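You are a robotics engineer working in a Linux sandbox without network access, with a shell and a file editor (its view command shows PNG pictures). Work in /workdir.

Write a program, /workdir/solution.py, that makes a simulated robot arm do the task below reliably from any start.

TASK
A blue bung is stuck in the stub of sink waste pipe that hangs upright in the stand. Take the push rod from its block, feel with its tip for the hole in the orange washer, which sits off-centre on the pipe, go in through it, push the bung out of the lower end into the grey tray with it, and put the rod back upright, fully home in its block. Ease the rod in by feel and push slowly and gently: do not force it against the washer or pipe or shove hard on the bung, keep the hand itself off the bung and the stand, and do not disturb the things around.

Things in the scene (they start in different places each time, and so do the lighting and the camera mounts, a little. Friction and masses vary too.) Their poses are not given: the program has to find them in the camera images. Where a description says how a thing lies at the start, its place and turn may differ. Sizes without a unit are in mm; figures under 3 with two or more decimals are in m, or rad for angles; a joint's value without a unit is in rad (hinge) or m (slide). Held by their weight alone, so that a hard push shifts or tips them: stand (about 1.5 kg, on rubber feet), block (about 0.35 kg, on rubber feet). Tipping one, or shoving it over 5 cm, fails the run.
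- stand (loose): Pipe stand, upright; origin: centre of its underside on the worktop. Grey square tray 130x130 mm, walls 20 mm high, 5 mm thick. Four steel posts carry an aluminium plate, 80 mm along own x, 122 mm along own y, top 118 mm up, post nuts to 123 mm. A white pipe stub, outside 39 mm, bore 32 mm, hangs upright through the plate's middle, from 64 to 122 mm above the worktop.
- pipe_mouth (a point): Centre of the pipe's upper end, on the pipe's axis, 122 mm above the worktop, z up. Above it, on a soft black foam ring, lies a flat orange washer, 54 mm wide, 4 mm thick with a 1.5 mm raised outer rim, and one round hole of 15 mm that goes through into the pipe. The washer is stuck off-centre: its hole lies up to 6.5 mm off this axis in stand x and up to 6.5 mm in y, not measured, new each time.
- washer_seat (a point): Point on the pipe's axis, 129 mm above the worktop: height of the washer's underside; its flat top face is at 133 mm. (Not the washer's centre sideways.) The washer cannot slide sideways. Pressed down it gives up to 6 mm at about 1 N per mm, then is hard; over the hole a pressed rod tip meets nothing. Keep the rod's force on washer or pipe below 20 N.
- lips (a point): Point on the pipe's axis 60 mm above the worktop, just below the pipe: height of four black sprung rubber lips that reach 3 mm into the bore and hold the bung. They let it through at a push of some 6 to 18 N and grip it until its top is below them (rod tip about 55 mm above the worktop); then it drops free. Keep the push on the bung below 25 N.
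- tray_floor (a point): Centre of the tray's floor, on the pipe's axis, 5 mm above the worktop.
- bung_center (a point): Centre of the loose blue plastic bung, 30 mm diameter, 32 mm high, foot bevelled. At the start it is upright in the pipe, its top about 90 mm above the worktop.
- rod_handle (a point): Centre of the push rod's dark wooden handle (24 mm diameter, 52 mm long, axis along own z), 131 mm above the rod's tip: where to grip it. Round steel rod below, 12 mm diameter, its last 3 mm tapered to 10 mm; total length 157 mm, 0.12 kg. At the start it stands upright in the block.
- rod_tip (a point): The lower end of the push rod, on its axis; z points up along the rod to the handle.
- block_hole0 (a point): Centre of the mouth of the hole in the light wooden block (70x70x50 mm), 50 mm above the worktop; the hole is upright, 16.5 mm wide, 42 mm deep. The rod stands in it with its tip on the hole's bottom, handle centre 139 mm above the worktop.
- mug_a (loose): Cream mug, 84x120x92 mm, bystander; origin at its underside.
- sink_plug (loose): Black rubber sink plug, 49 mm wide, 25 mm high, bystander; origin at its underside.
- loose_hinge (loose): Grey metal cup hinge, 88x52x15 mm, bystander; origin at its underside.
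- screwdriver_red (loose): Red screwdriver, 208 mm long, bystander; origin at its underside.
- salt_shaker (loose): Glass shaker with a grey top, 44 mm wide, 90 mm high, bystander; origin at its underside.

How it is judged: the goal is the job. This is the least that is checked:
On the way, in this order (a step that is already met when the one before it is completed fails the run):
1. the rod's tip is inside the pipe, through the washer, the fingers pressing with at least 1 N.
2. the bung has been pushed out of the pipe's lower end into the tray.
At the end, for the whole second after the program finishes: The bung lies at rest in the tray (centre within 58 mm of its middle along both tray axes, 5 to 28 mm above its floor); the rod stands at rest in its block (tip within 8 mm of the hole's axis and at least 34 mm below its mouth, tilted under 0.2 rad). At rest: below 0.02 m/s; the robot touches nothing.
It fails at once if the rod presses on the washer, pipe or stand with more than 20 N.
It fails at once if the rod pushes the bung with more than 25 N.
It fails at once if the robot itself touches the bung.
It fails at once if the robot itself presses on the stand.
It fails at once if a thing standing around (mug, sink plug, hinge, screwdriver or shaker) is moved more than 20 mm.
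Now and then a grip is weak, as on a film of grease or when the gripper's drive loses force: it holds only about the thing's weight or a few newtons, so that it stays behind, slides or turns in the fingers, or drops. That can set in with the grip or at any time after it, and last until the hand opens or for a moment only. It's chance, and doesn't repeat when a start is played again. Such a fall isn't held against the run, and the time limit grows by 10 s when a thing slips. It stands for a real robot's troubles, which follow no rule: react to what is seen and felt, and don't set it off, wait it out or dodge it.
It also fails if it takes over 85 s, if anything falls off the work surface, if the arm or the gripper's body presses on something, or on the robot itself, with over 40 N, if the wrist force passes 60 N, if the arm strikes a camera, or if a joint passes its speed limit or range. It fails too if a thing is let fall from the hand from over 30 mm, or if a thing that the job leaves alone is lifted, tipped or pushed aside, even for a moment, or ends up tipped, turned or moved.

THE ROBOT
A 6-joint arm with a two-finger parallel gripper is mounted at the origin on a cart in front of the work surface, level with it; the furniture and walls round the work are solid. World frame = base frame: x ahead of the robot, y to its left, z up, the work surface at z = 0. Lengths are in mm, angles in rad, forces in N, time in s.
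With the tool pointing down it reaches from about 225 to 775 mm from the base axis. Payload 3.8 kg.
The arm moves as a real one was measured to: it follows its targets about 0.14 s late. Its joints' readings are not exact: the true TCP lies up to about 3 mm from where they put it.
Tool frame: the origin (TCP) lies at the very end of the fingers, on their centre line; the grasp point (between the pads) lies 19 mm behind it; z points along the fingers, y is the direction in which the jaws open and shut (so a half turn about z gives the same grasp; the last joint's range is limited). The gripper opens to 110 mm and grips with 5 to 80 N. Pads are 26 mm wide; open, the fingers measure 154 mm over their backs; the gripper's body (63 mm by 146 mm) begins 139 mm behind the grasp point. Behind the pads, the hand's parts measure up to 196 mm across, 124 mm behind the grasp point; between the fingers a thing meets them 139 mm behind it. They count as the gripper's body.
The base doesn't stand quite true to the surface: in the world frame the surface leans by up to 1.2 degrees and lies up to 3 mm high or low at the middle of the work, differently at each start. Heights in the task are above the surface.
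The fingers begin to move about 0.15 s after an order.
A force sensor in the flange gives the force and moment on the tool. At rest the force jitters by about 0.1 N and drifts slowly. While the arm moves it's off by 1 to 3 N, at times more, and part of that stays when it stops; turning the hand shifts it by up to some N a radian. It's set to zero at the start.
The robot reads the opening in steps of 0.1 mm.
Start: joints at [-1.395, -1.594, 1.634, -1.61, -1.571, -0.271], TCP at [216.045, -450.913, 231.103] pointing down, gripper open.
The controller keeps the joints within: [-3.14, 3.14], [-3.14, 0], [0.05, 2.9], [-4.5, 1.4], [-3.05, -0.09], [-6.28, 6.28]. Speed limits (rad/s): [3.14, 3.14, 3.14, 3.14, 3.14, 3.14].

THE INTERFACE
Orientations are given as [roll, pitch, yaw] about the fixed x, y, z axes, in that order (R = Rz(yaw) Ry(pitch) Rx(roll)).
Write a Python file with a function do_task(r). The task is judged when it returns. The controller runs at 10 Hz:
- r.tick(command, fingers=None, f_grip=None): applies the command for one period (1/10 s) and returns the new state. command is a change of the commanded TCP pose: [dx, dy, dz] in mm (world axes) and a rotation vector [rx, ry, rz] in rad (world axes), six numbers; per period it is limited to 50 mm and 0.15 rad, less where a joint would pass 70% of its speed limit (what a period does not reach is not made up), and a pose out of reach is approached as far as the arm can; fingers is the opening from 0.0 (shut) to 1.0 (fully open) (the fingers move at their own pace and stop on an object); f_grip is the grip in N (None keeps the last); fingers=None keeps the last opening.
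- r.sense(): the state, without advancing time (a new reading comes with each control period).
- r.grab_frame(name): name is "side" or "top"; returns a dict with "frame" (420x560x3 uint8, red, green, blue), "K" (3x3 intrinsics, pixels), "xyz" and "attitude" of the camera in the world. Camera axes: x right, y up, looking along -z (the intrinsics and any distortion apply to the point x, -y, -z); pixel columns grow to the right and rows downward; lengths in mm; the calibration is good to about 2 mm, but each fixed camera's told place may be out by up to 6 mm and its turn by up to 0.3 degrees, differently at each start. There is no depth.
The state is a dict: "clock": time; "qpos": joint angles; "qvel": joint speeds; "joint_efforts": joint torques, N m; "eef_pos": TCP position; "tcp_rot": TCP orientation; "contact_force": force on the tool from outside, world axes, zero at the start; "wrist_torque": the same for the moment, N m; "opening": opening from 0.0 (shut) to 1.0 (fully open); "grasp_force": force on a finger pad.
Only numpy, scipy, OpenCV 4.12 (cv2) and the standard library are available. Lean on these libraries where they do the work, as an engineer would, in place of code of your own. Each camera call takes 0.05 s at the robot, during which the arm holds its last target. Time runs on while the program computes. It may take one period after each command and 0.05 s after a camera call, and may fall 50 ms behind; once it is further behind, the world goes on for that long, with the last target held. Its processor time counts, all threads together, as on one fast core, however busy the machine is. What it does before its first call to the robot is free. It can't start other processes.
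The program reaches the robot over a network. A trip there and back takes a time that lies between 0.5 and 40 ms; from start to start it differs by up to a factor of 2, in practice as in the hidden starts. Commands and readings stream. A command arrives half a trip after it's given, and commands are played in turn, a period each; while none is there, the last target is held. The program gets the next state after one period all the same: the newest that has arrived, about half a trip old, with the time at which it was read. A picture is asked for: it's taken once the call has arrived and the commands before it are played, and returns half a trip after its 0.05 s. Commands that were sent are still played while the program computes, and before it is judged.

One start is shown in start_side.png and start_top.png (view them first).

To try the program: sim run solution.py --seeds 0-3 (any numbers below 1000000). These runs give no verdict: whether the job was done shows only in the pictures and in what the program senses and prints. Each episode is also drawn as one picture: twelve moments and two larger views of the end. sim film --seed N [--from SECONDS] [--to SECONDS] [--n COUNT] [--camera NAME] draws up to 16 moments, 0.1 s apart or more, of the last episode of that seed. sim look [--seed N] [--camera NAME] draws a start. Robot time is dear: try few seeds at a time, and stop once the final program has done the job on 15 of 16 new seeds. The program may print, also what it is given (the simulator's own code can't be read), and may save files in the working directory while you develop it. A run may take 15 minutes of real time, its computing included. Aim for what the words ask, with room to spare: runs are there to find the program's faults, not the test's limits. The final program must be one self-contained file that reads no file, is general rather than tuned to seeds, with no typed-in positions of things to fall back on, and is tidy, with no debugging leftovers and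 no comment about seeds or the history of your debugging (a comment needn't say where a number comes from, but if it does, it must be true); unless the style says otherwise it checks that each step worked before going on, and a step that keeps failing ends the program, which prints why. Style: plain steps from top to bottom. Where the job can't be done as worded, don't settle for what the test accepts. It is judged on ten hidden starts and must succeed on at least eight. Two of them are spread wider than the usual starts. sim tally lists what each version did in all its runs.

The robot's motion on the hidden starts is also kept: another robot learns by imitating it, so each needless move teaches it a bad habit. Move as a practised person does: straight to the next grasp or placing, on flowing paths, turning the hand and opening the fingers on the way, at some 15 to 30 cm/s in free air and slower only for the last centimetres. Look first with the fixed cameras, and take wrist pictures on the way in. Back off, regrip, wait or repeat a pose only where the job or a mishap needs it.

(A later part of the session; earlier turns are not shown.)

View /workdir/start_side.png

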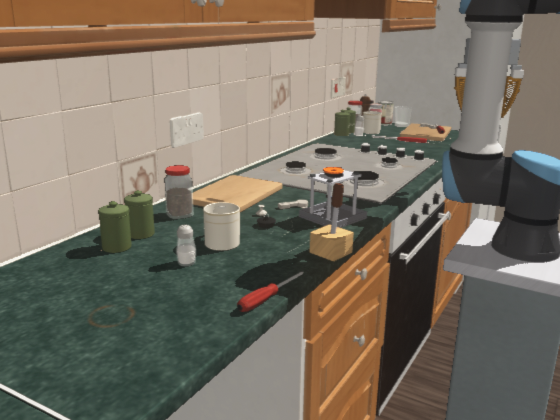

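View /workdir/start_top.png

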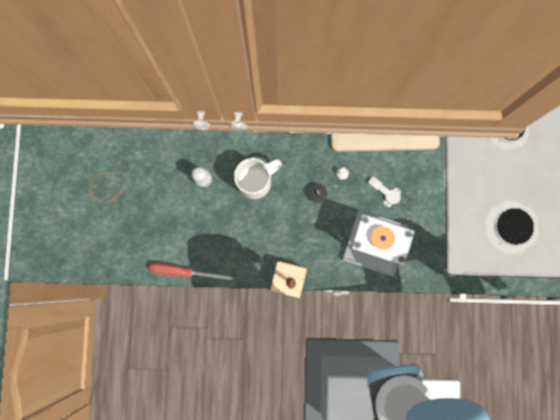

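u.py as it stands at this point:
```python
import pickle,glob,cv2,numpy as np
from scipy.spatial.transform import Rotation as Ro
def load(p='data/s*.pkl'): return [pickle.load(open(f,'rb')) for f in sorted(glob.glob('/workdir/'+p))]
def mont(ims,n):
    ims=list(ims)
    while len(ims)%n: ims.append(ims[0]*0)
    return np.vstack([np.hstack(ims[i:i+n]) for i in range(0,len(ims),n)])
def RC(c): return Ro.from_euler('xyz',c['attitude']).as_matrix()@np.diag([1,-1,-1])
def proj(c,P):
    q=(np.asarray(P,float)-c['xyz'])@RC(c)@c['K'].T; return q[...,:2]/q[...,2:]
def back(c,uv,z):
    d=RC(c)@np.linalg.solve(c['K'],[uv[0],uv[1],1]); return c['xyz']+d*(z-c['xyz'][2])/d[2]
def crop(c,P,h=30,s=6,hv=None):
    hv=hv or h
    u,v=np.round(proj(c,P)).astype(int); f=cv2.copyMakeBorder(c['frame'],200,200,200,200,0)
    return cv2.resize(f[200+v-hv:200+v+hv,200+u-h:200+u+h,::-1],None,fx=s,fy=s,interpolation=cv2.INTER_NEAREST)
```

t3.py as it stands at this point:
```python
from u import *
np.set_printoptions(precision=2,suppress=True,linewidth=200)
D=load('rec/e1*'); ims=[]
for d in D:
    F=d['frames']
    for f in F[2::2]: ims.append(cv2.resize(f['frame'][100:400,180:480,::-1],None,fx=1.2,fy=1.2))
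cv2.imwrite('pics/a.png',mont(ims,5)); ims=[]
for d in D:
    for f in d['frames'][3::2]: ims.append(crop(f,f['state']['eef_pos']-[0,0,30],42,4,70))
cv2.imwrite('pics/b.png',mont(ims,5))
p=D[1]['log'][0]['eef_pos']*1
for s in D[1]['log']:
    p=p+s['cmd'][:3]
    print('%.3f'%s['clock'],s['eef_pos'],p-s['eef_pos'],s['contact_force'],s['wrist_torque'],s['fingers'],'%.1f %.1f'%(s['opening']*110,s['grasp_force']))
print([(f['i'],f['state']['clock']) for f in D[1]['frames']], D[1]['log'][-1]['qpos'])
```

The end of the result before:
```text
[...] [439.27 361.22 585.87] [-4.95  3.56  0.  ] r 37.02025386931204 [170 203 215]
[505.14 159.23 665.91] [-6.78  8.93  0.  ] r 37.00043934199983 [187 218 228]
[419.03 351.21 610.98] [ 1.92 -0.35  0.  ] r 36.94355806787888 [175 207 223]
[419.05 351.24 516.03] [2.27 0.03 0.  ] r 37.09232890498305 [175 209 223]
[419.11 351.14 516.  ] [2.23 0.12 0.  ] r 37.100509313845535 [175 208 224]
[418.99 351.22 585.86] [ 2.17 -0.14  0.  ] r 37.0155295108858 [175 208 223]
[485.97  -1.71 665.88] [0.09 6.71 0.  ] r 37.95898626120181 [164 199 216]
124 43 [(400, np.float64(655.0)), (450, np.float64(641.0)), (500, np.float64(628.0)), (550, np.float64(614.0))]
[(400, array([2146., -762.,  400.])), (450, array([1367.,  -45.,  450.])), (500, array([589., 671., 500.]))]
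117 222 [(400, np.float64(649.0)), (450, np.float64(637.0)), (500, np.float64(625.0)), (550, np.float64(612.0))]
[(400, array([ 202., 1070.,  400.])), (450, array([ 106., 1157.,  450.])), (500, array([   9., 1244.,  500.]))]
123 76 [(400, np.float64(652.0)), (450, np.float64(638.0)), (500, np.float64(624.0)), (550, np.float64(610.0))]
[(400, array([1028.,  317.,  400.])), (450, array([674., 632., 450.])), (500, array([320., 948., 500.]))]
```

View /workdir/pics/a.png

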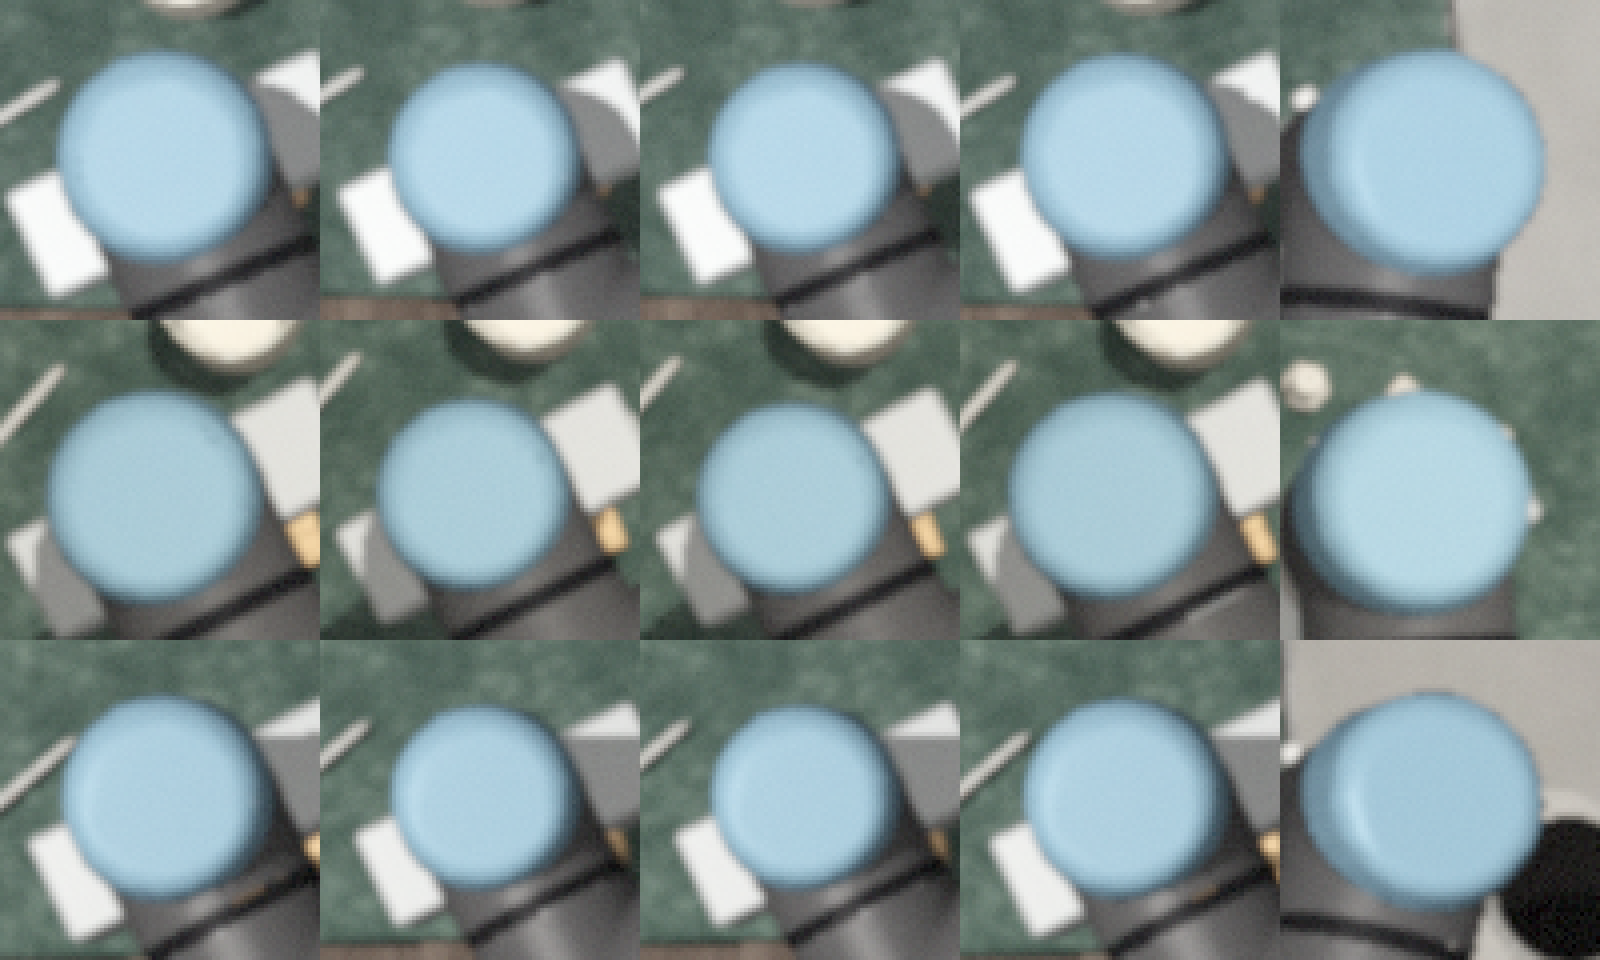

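```bash
cd /workdir; cat > t5.py <<'E'
from u import *
np.set_printoptions(precision=1,suppress=True,linewidth=200)
D=load(); ims=[]
for d in D[:2]:
    for n in ('top','side'):
        c=d[n]; im=cv2.resize(c['frame'][:160,60:400,::-1],None,fx=2.5,fy=2.5)
        for x,col in ((600,(0,0,255)),(630,(0,255,0)),(660,(255,0,0))):
            for z in (450,500,550):
                for y in (100,300,500):
                    u,v=(proj(c,[x,y,z])-[60,0]+.5)*2.5; cv2.circle(im,(int(u),int(v)),2,col,-1)
        ims.append(im)
cv2.imwrite('pics/a.png',mont(ims,2))
def knobs(c,box):
    f=c['frame'].astype(int); m=((f.min(2)>100)&(abs(f[...,0]-f[...,2])<22)).astype(np.uint8)
    n,l,st,ce=cv2.connectedComponentsWithStats(m)
    return sorted([ce[k] for k in range(1,n) if 15<st[k,4]<250 and box[0]<ce[k][0]<box[1] and box[2]<ce[k][1]<box[3]],key=lambda a:a[0])
for d in D[:10]:
    a=knobs(d['top'],(170,270,85,135)); b=knobs(d['side'],(160,250,3,30))
    if len(a)==2==len(b):
        for p,q in zip(a,b):
            o1,o2=d['top']['xyz'],d['side']['xyz']; d1=back(d['top'],p,0)-o1; d2=RC(d['side'])@np.linalg.solve(d['side']['K'],[*q,1])
            t=np.linalg.lstsq(np.c_[d1,-d2],o2-o1,rcond=None)[0]; print(o1+t[0]*d1,o2+t[1]*d2)
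E
python3 t5.py
```

View /workdir/pics/a.png

```text
[639.  422.1 530.6] [632.5 416.8 527.9]
[640.6 362.4 531.7] [631.8 355.7 528.5]
```

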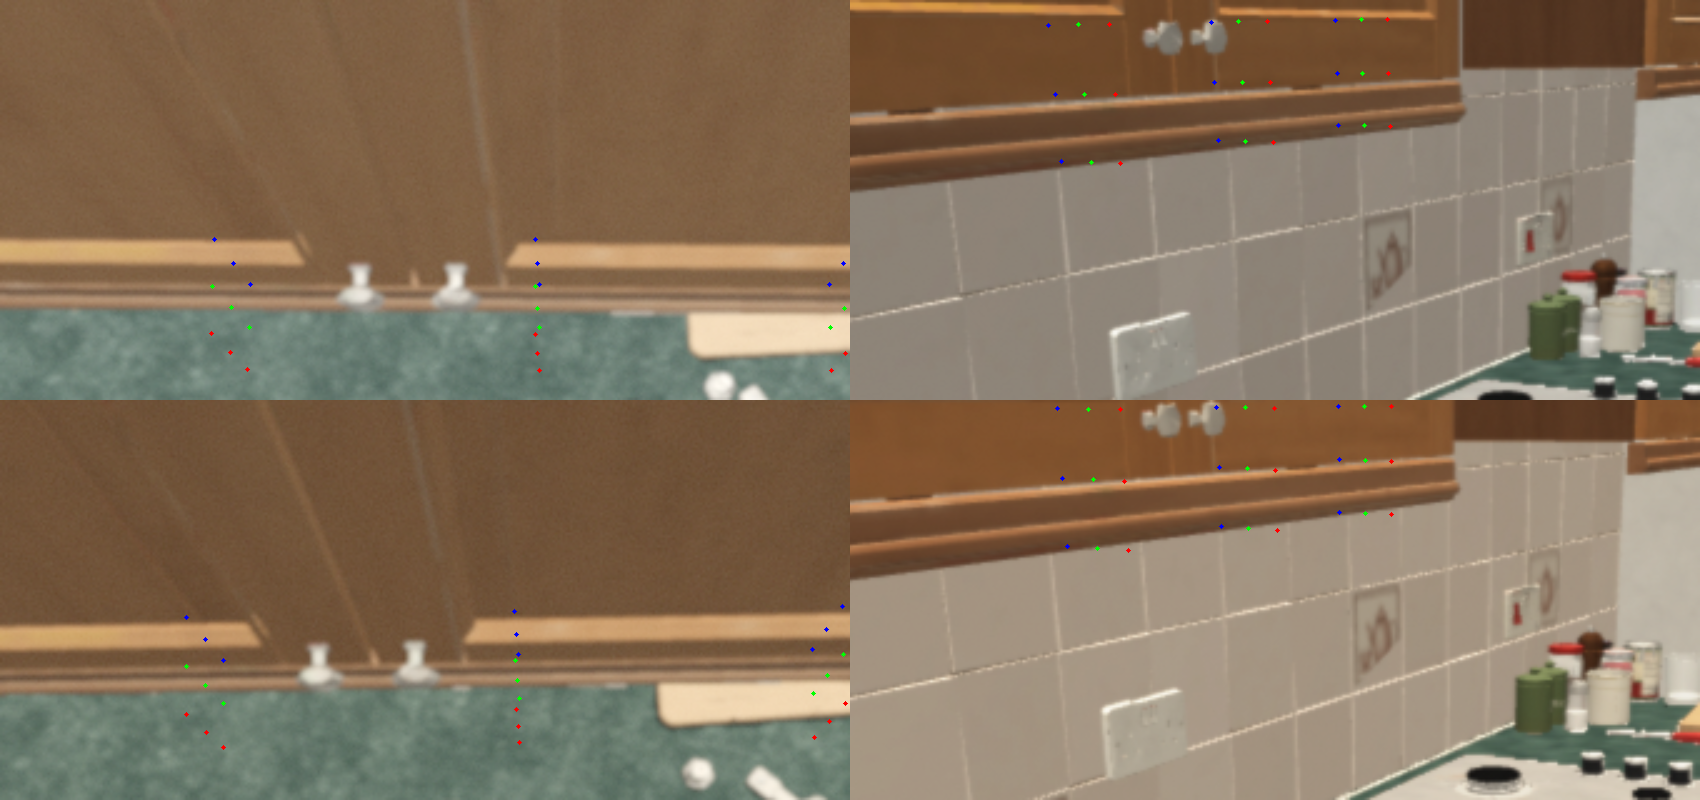

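```bash
cd /workdir; cat > p_head.py <<'E'
"""Push the bung out of the waste pipe with the push rod, then put the rod back.

The top camera finds block, rod and washer and is trued up on the blue cap of the
arm's wrist. The jaws close along the side camera's line of sight, so the one way
the rod can sit askew in them is the way that camera sees best. Both holes are
entered by feel. Lengths in mm, forces in N, angles in rad.
"""
import cv2
import numpy as np
from scipy.ndimage import map_coordinates
from scipy.optimize import least_squares, minimize
from scipy.spatial.transform import Rotation

PERIOD = 0.1
UP = np.array([0.0, 0.0, 1.0])

# The robot
STROKE = 110.0          # full opening of the fingers
CAP_BACK = 377.0        # from the TCP back along the tool axis to the blue wrist cap
FLANGE_BACK = 241.0     # from the TCP back to the force sensor
GRIP = 60.0
OPEN = 60.0             # opening that clears the handle

# The things; heights are above the worktop
BLOCK_TOP, BLOCK_SIDE, HOLE_BOTTOM = 50.0, 70.0, 8.0
WASHER_TOP, WASHER_RADIUS = 133.0, 27.0
BUNG_TOP, BUNG_FREE = 90.0, 55.0
SHAFT_LENGTH, SHAFT_RADIUS = 105.0, 6.0
HANDLE_MIDDLE, HANDLE_WIDTH = 131.0, 24.0   # middle: above the rod's tip
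REACH = HANDLE_MIDDLE - 19.0                # from the TCP to the tip of a well gripped rod


class Failed(Exception):
    """A step did not work and the job cannot go on."""


def unit(v):
    return v / np.linalg.norm(v)


def at_height(point, z):
    return np.array([point[0], point[1], z])


E
cat > p_vis.py <<'E'
# ---------------------------------------------------------------- seeing

class Camera:
    """A fixed camera, whose told pose is trued up on points of known place."""

    def __init__(self, r, name):
        self.r, self.name = r, name
        shot = r.grab_frame(name)
        self.first = shot["frame"].astype(np.float32)
        self.K = np.array(shot["K"])
        self.told_xyz = np.array(shot["xyz"])
        self.told_axes = Rotation.from_euler("xyz", shot["attitude"]).as_matrix() * [1, -1, -1]
        self.xyz, self.axes = self.told_xyz, self.told_axes

    def picture(self):
        return self.r.grab_frame(self.name)["frame"].astype(np.float32)

    def project(self, points):
        p = (np.asarray(points) - self.xyz) @ self.axes @ self.K.T
        return p[..., :2] / p[..., 2:]

    def locate(self, pixel, z):
        """The point at height z that is seen at a pixel."""
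        ray = self.axes @ np.linalg.solve(self.K, [pixel[0], pixel[1], 1.0])
        return self.xyz + ray * (z - self.xyz[2]) / ray[2]

    def sample(self, image, points):
        """The image's values where a grid of world points is seen."""
        pixels = self.project(points).astype(np.float32)
        return cv2.remap(image, pixels[..., 0], pixels[..., 1], cv2.INTER_LINEAR,
                         borderMode=cv2.BORDER_REPLICATE)

    def true_up(self, points, pixels):
        """Take the likeliest pose near the told one that shows the points at the pixels."""
        def misfit(error):
            self.xyz = self.told_xyz + 3.5 * error[:3]
            self.axes = Rotation.from_rotvec(0.003 * error[3:]).as_matrix() @ self.told_axes
            return np.r_[(self.project(points) - pixels).ravel() / 0.3, error]
        misfit(least_squares(misfit, np.zeros(6), method="lm").x)


def blobs(mask):
    """The outlines of the patches in a mask."""
    return cv2.findContours(mask.astype(np.uint8), cv2.RETR_EXTERNAL, cv2.CHAIN_APPROX_NONE)[0]


def patch_centre(tint, near, radius, least):
    """Sub-pixel centre of the biggest patch of a tint within a radius of a pixel, or None.

    The patch's edge is put at half the local strength of the tint, so that a shadow
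    across it does not move the centre.
    """
    zoom, size = 4, 2 * int(radius) + 1
    crop = cv2.getRectSubPix(tint, (size, size), (float(near[0]), float(near[1])))
    strength = cv2.dilate(crop, np.ones((3, 3)))
    margin = crop - np.maximum(0.5 * strength, least)
    outlines = blobs(cv2.resize(margin, None, fx=zoom, fy=zoom) > 0)
    if not outlines:
        return None
    m = cv2.moments(cv2.convexHull(max(outlines, key=cv2.contourArea)))
    if m["m00"] < 30 * zoom ** 2:
        return None
    return near + (np.array([m["m10"], m["m01"]]) / m["m00"] + 0.5) / zoom - size / 2


def orange(image):
    return image[..., 0] - image[..., 2]


def find_block_and_washer(top):
    """Pixels of the middles of the block's top and of the washer in the first top picture."""
    image = cv2.GaussianBlur(top.first, (0, 0), 0.8)
    red, green, blue = cv2.split(image)
    warm = (np.minimum(red, green) - blue > 0.1 * green) & (red - blue > 32) & (green > 75)
    blocks, washers = [], []
    for outline in blobs(cv2.morphologyEx(warm.astype(np.uint8), cv2.MORPH_OPEN, np.ones((2, 2)))):
        pixel, sides, angle = cv2.minAreaRect(outline)
        if min(sides) < 15:
            continue
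        pixel = np.array(pixel)
        sides = (np.array(sides) + 1) * top.xyz[2] / top.K[0, 0]
        filled = cv2.contourArea(cv2.convexHull(outline)) / cv2.contourArea(cv2.boxPoints(cv2.minAreaRect(outline)))
        middle = cv2.getRectSubPix(image, (5, 5), tuple(pixel)).mean(axis=(0, 1))
        as_block = np.abs(sides * (1 - BLOCK_TOP / top.xyz[2]) - BLOCK_SIDE).max()
        as_washer = np.abs(sides * (1 - WASHER_TOP / top.xyz[2]) - 2 * WASHER_RADIUS).max()
        if as_block < 14 and middle[0] > middle[2] + 15:
            blocks.append((as_block + 40 * (1 - filled), pixel, angle))
        if as_washer < 10 and filled < 0.92:
            washers.append((as_washer, pixel))
    if not blocks or not washers:
        raise Failed("the top camera does not show the " + ("washer" if blocks else "block"))
    _, block, angle = min(blocks, key=lambda found: found[0])
    _, washer = min(washers, key=lambda found: found[0])
    return fit_square(top, red, block, np.radians(angle)), patch_centre(orange(top.first), washer, 17, 25)


def fit_square(top, brightness, pixel, angle):
    """Lay the block's square on the sharpest bright-to-dark edges; gives its middle pixel."""
    half = BLOCK_SIDE / 2 * top.K[0, 0] / (top.xyz[2] - BLOCK_TOP)
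    along = np.linspace(-0.8, 0.8, 13)[:, None] * half

    def softness(p):
        out = np.exp(1j * (p[2] / half + np.arange(4) * np.pi / 2))
        edge = p[0] + 1j * p[1] + out * (half + 1j * along)
        inner, outer = (map_coordinates(brightness, [q.imag, q.real], order=1)
                        for q in (edge - out, edge + out))
        return -np.sqrt(np.maximum(inner - outer, 0) + 5).sum()

    start = np.array([*pixel, angle * half])
    simplex = np.vstack([start, start + np.eye(3)])
    return minimize(softness, start, method="Nelder-Mead",
                    options={"initial_simplex": simplex, "xatol": 0.03, "fatol": 0.1}).x[:2]


def find_handle(top, image, near):
    """Pixel of the middle of the upright rod's red-brown handle, seen from above, or None."""
    redness = (image[..., 0] - image[..., 1]) / (image[..., 0] + image[..., 1] + 1)
    return patch_centre(redness, top.project(near), 13, 0.11)


def find_cap(top, image, near):
    """Pixel of the middle of the blue cap on the arm's wrist, or None."""
    guess = top.project(near)
    pixel = patch_centre(-orange(image), guess, 44, 18)
    return pixel if pixel is not None and np.linalg.norm(pixel - guess) < 13 else None


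def find_shaft(side, image, origin, axes, expected):
    """The steel shaft hanging below `origin` in the x-z plane of `axes`, or None.

    Gives the shaft's x at z = 0, its slope dx/dz and the z of its tip. The shaft is the
    pair of edges, a shaft's width apart, that the first side picture does not have.
    Where it does not stand out from what is behind it, the tip is put nearest `expected`.
    """
    step = 0.5
    xs, zs = np.arange(-60, 60.1, step), np.arange(14.0, 170.0, 2.0)
    grid = origin + xs[None, :, None] * axes[:, 0] + zs[:, None, None] * axes[:, 2]

    def edges(picture):
        strip = side.sample(picture, grid)
        return np.linalg.norm(np.roll(strip, 3, axis=1) - np.roll(strip, -3, axis=1), axis=2)

    now = edges(image)
    new = np.maximum(now - 1.1 * edges(side.first), 0)
    shift = round(SHAFT_RADIUS / step)

    def along(strip, x, slope):
        """Both edges' strength on each row, for arrays of lines."""
        columns = np.rint((x[..., None] + slope[..., None] * (zs - 55) - xs[0]) / step).astype(int)
        return [strip[np.arange(len(zs)), np.clip(columns + s, 0, len(xs) - 1)] for s in (-shift, shift)]

    def best_line(strip, offsets, slopes, rows):
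        x, slope = np.meshgrid(offsets, slopes)
        left, right = (edge[..., rows].sum(axis=-1) for edge in along(strip, x, slope))
        best = np.unravel_index(np.argmax(left * right), x.shape)
        return np.array(x[best]), np.array(slope[best])

    x, slope = best_line(np.minimum(new, 30), np.arange(-30, 30.1), np.arange(-0.3, 0.301, 0.025), zs < 100)
    left, right = along(new, x, slope)
    evidence = np.clip((np.sqrt(left * right) + 0.25 * (left + right)) / 10 - 1, -1, 1)
    if evidence[zs < 90].mean() < 0:
        return None
    end = zs[np.argmax(np.cumsum(evidence) - 0.15 * np.abs(zs - expected))] + 1
    fresh = cv2.GaussianBlur(np.sqrt(now) * (new > 0.3 * now), (0, 0), sigmaX=1.5, sigmaY=0.1)
    x, slope = best_line(fresh, x + np.arange(-2.5, 2.6, 0.25), slope + np.arange(-0.05, 0.051, 0.004), zs < end - 4)
    return float(x - 55 * slope), float(slope), end


E
cat > tv.py <<'E'
import time,sys
from u import *
exec(open('p_head.py').read()+open('p_vis.py').read())
np.set_printoptions(precision=2,suppress=True,linewidth=200)
class R:
    def __init__(s,d): s.d=d
    def grab_frame(s,n): return s.d[n]
def draw(c,im,P,pts,h=25,s=6,hv=None):
    hv=hv or h
    o=np.round(c.project(P)).astype(int); f=cv2.copyMakeBorder(im.astype(np.uint8),200,200,200,200,0)
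    out=cv2.resize(f[200+o[1]-hv:200+o[1]+hv,200+o[0]-h:200+o[0]+h,::-1],None,fx=s,fy=s,interpolation=cv2.INTER_NEAREST)
    for p in pts:
        if p is not None: cv2.circle(out,tuple(np.round(((p-o+[h,hv]+.5)*s-.5)).astype(int).tolist()),1,(0,255,0),-1)
    return out
if __name__=='__main__':
  ims=[]
  for i,d in enumerate(load()):
    t=time.process_time(); top=Camera(R(d),'top'); side=Camera(R(d),'side')
    b,w=find_block_and_washer(top); B=top.locate(b,50); W=top.locate(w,133)
    h=find_handle(top,top.first,at_height(B,139)); H=top.locate(h,139)
    ws=patch_centre(orange(side.first),side.project(W),20,45)
    print(i,B,W,(H-B)[:2],np.hypot(*(H-B)[:2]).round(1),ws-side.project(W),round(time.process_time()-t,3))
    ims.append(np.hstack([draw(top,top.first,B,[b,h],22,4),draw(top,top.first,W,[w],22,4),draw(side,side.first,W,[ws],22,4)]))
  cv2.imwrite('pics/a.png',mont(ims,3)); ims=[]
  for d in load('rec/e1*'):
    F=d['frames']; side=Camera(R({'side':F[1]}),'side');top=Camera(R({'top':F[0]}),'top')
    b,w=find_block_and_washer(top)
    P=F[2]['state']['eef_pos']+UP*377; top.true_up([P],[find_cap(top,F[2]['frame'].astype(np.float32),P)]); W=top.locate(w,133)
    P2=F[10]['state']['eef_pos']+UP*377; c2=find_cap(top,F[10]['frame'].astype(np.float32),P2); print('cap2',top.locate(c2,P2[2])-P2)
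    side.true_up([W],[patch_centre(orange(side.first),side.project(W),20,45)])
    for f in (F[3],F[9],F[11]):
        s=f['state']; A=Rotation.from_euler('xyz',s['tcp_rot']).as_matrix(); t=time.process_time()
        o=find_shaft(side,f['frame'].astype(np.float32),s['eef_pos'],A,112); print(o,time.process_time()-t)
        pts=[] if o is None else [side.project(s['eef_pos']+A@[o[0]+o[1]*z+e,0,z]) for z in np.linspace(0,o[2],8) for e in (-6,6)]
        ims.append(draw(side,f['frame'],s['eef_pos']-UP*60,pts,15,6,40))
  cv2.imwrite('pics/b.png',mont(ims,9))
E
python3 tv.py
```

View /workdir/pics/a.png

View /workdir/pics/b.png

```text
0 [422.82 333.75  50.  ] [471.96  65.6  133.  ] [ 0.8 -1.4] 1.6 [0.61 4.51] 0.039
1 [439.92 361.97  50.  ] [505.05 159.29 133.  ] [1.12 0.29] 1.2 [ 0.6  -0.94] 0.037
2 [419.36 351.73  50.  ] [486.    -1.48 133.  ] [-0.29 -1.47] 1.5 [-1.85  4.43] 0.031
3 [424.62 233.46  50.  ] [473.73  74.1  133.  ] [-0.29 -0.09] 0.3 [-0.55 -0.29] 0.026
4 [435.82 334.32  50.  ] [456.34  89.85 133.  ] [ 1.2  -0.47] 1.3 [-2.6   0.37] 0.027
5 [432.85 264.54  50.  ] [525.9  62.4 133. ] [ 0.37 -0.97] 1.0 [-0.72  1.96] 0.03
6 [385.58 321.88  50.  ] [555.54  88.44 133.  ] [0.3  0.84] 0.9 [ 0.04 -0.58] 0.029
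7 [495.04 233.93  50.  ] [467.49  11.45 133.  ] [-0.96 -0.94] 1.3 [-0.71  1.48] 0.025
8 [398.64 264.2   50.  ] [457.22 100.31 133.  ] [ 1.43 -1.09] 1.8 [ 1.2  -2.29] 0.032
9 [461.27 153.93  50.  ] [484.07  -0.01 133.  ] [1.34 0.37] 1.4 [-0.49  4.68] 0.032
10 [431.61 294.06  50.  ] [543.71  -2.25 133.  ] [ 2.33 -0.08] 2.3 [-1.33  2.43] 0.029
11 [500.74 258.46  50.  ] [466.54  62.95 133.  ] [-0.5   0.38] 0.6 [-7.01 -1.02] 0.031
12 [379.32 298.91  50.  ] [513.48 114.94 133.  ] [-9.08 -2.06] 9.3 [-1.61 -1.31] 0.031
13 [495.97 283.89  50.  ] [556.91  91.29 133.  ] [1.08 0.26] 1.1 [1.79 0.81] 0.026
14 [481.99 371.84  50.  ] [479.41  31.47 133.  ] [0.87 1.7 ] 1.9 [-1.4  -0.61] 0.023
15 [422.28 441.77  50.  ] [473.73 191.95 133.  ] [ 0.26 -0.36] 0.4 [1.07 3.3 ] 0.026
16 [391.86 305.27  50.  ] [471.74  77.53 133.  ] [0.44 1.11] 1.2 [-2.32 -2.71] 0.027
17 [394.62 302.65  50.  ] [497.7   24.54 133.  ] [-0.95 -1.37] 1.7 [-0.39 -1.29] 0.03
18 [405.86 318.51  50.  ] [509.77 101.52 133.  ] [-0.14 -0.72] 0.7 [0.77 0.82] 0.022
19 [510.06 275.85  50.  ] [469.46  13.85 133.  ] [-0.54 -0.24] 0.6 [-0.33  1.  ] 0.021
20 [545.68 210.63  50.  ] [551.16  37.68 133.  ] [-0.31  1.26] 1.3 [-3.57 -2.42] 0.027
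21 [401.21 313.82  50.  ] [519.06  19.14 133.  ] [1.35 1.33] 1.9 [4.21 0.95] 0.027
22 [484.77 303.42  50.  ] [504.78  67.15 133.  ] [ 0.37 -0.27] 0.5 [-0.54  1.31] 0.027
23 [468.73 339.7   50.  ] [459.48 155.87 133.  ] [0.33 1.42] 1.5 [-1.48  0.48] 0.026
cap2 [-0.26  1.16  0.  ]
None 0.010866932999999968
(4.884999999999983, -0.006999999999999687, np.float64(79.0)) 0.012890402000000023
(2.7049999999999814, 0.019000000000000336, np.float64(111.0)) 0.012653744000000078
cap2 [-0.22  1.15  0.  ]
None 0.011034631999999878
(-1.4150000000000178, 0.003000000000000322, np.float64(77.0)) 0.013429894000000164
(-2.415000000000018, 0.003000000000000322, np.float64(113.0)) 0.013957423000000357
cap2 [-0.36 -0.59  0.  ]
None 0.010122020000000287
(5.514999999999984, -0.0229999999999997, np.float64(91.0)) 0.011973472999999846
(4.249999999999982, 3.191891195797325e-16, np.float64(101.0)) 0.011845241000000062
```

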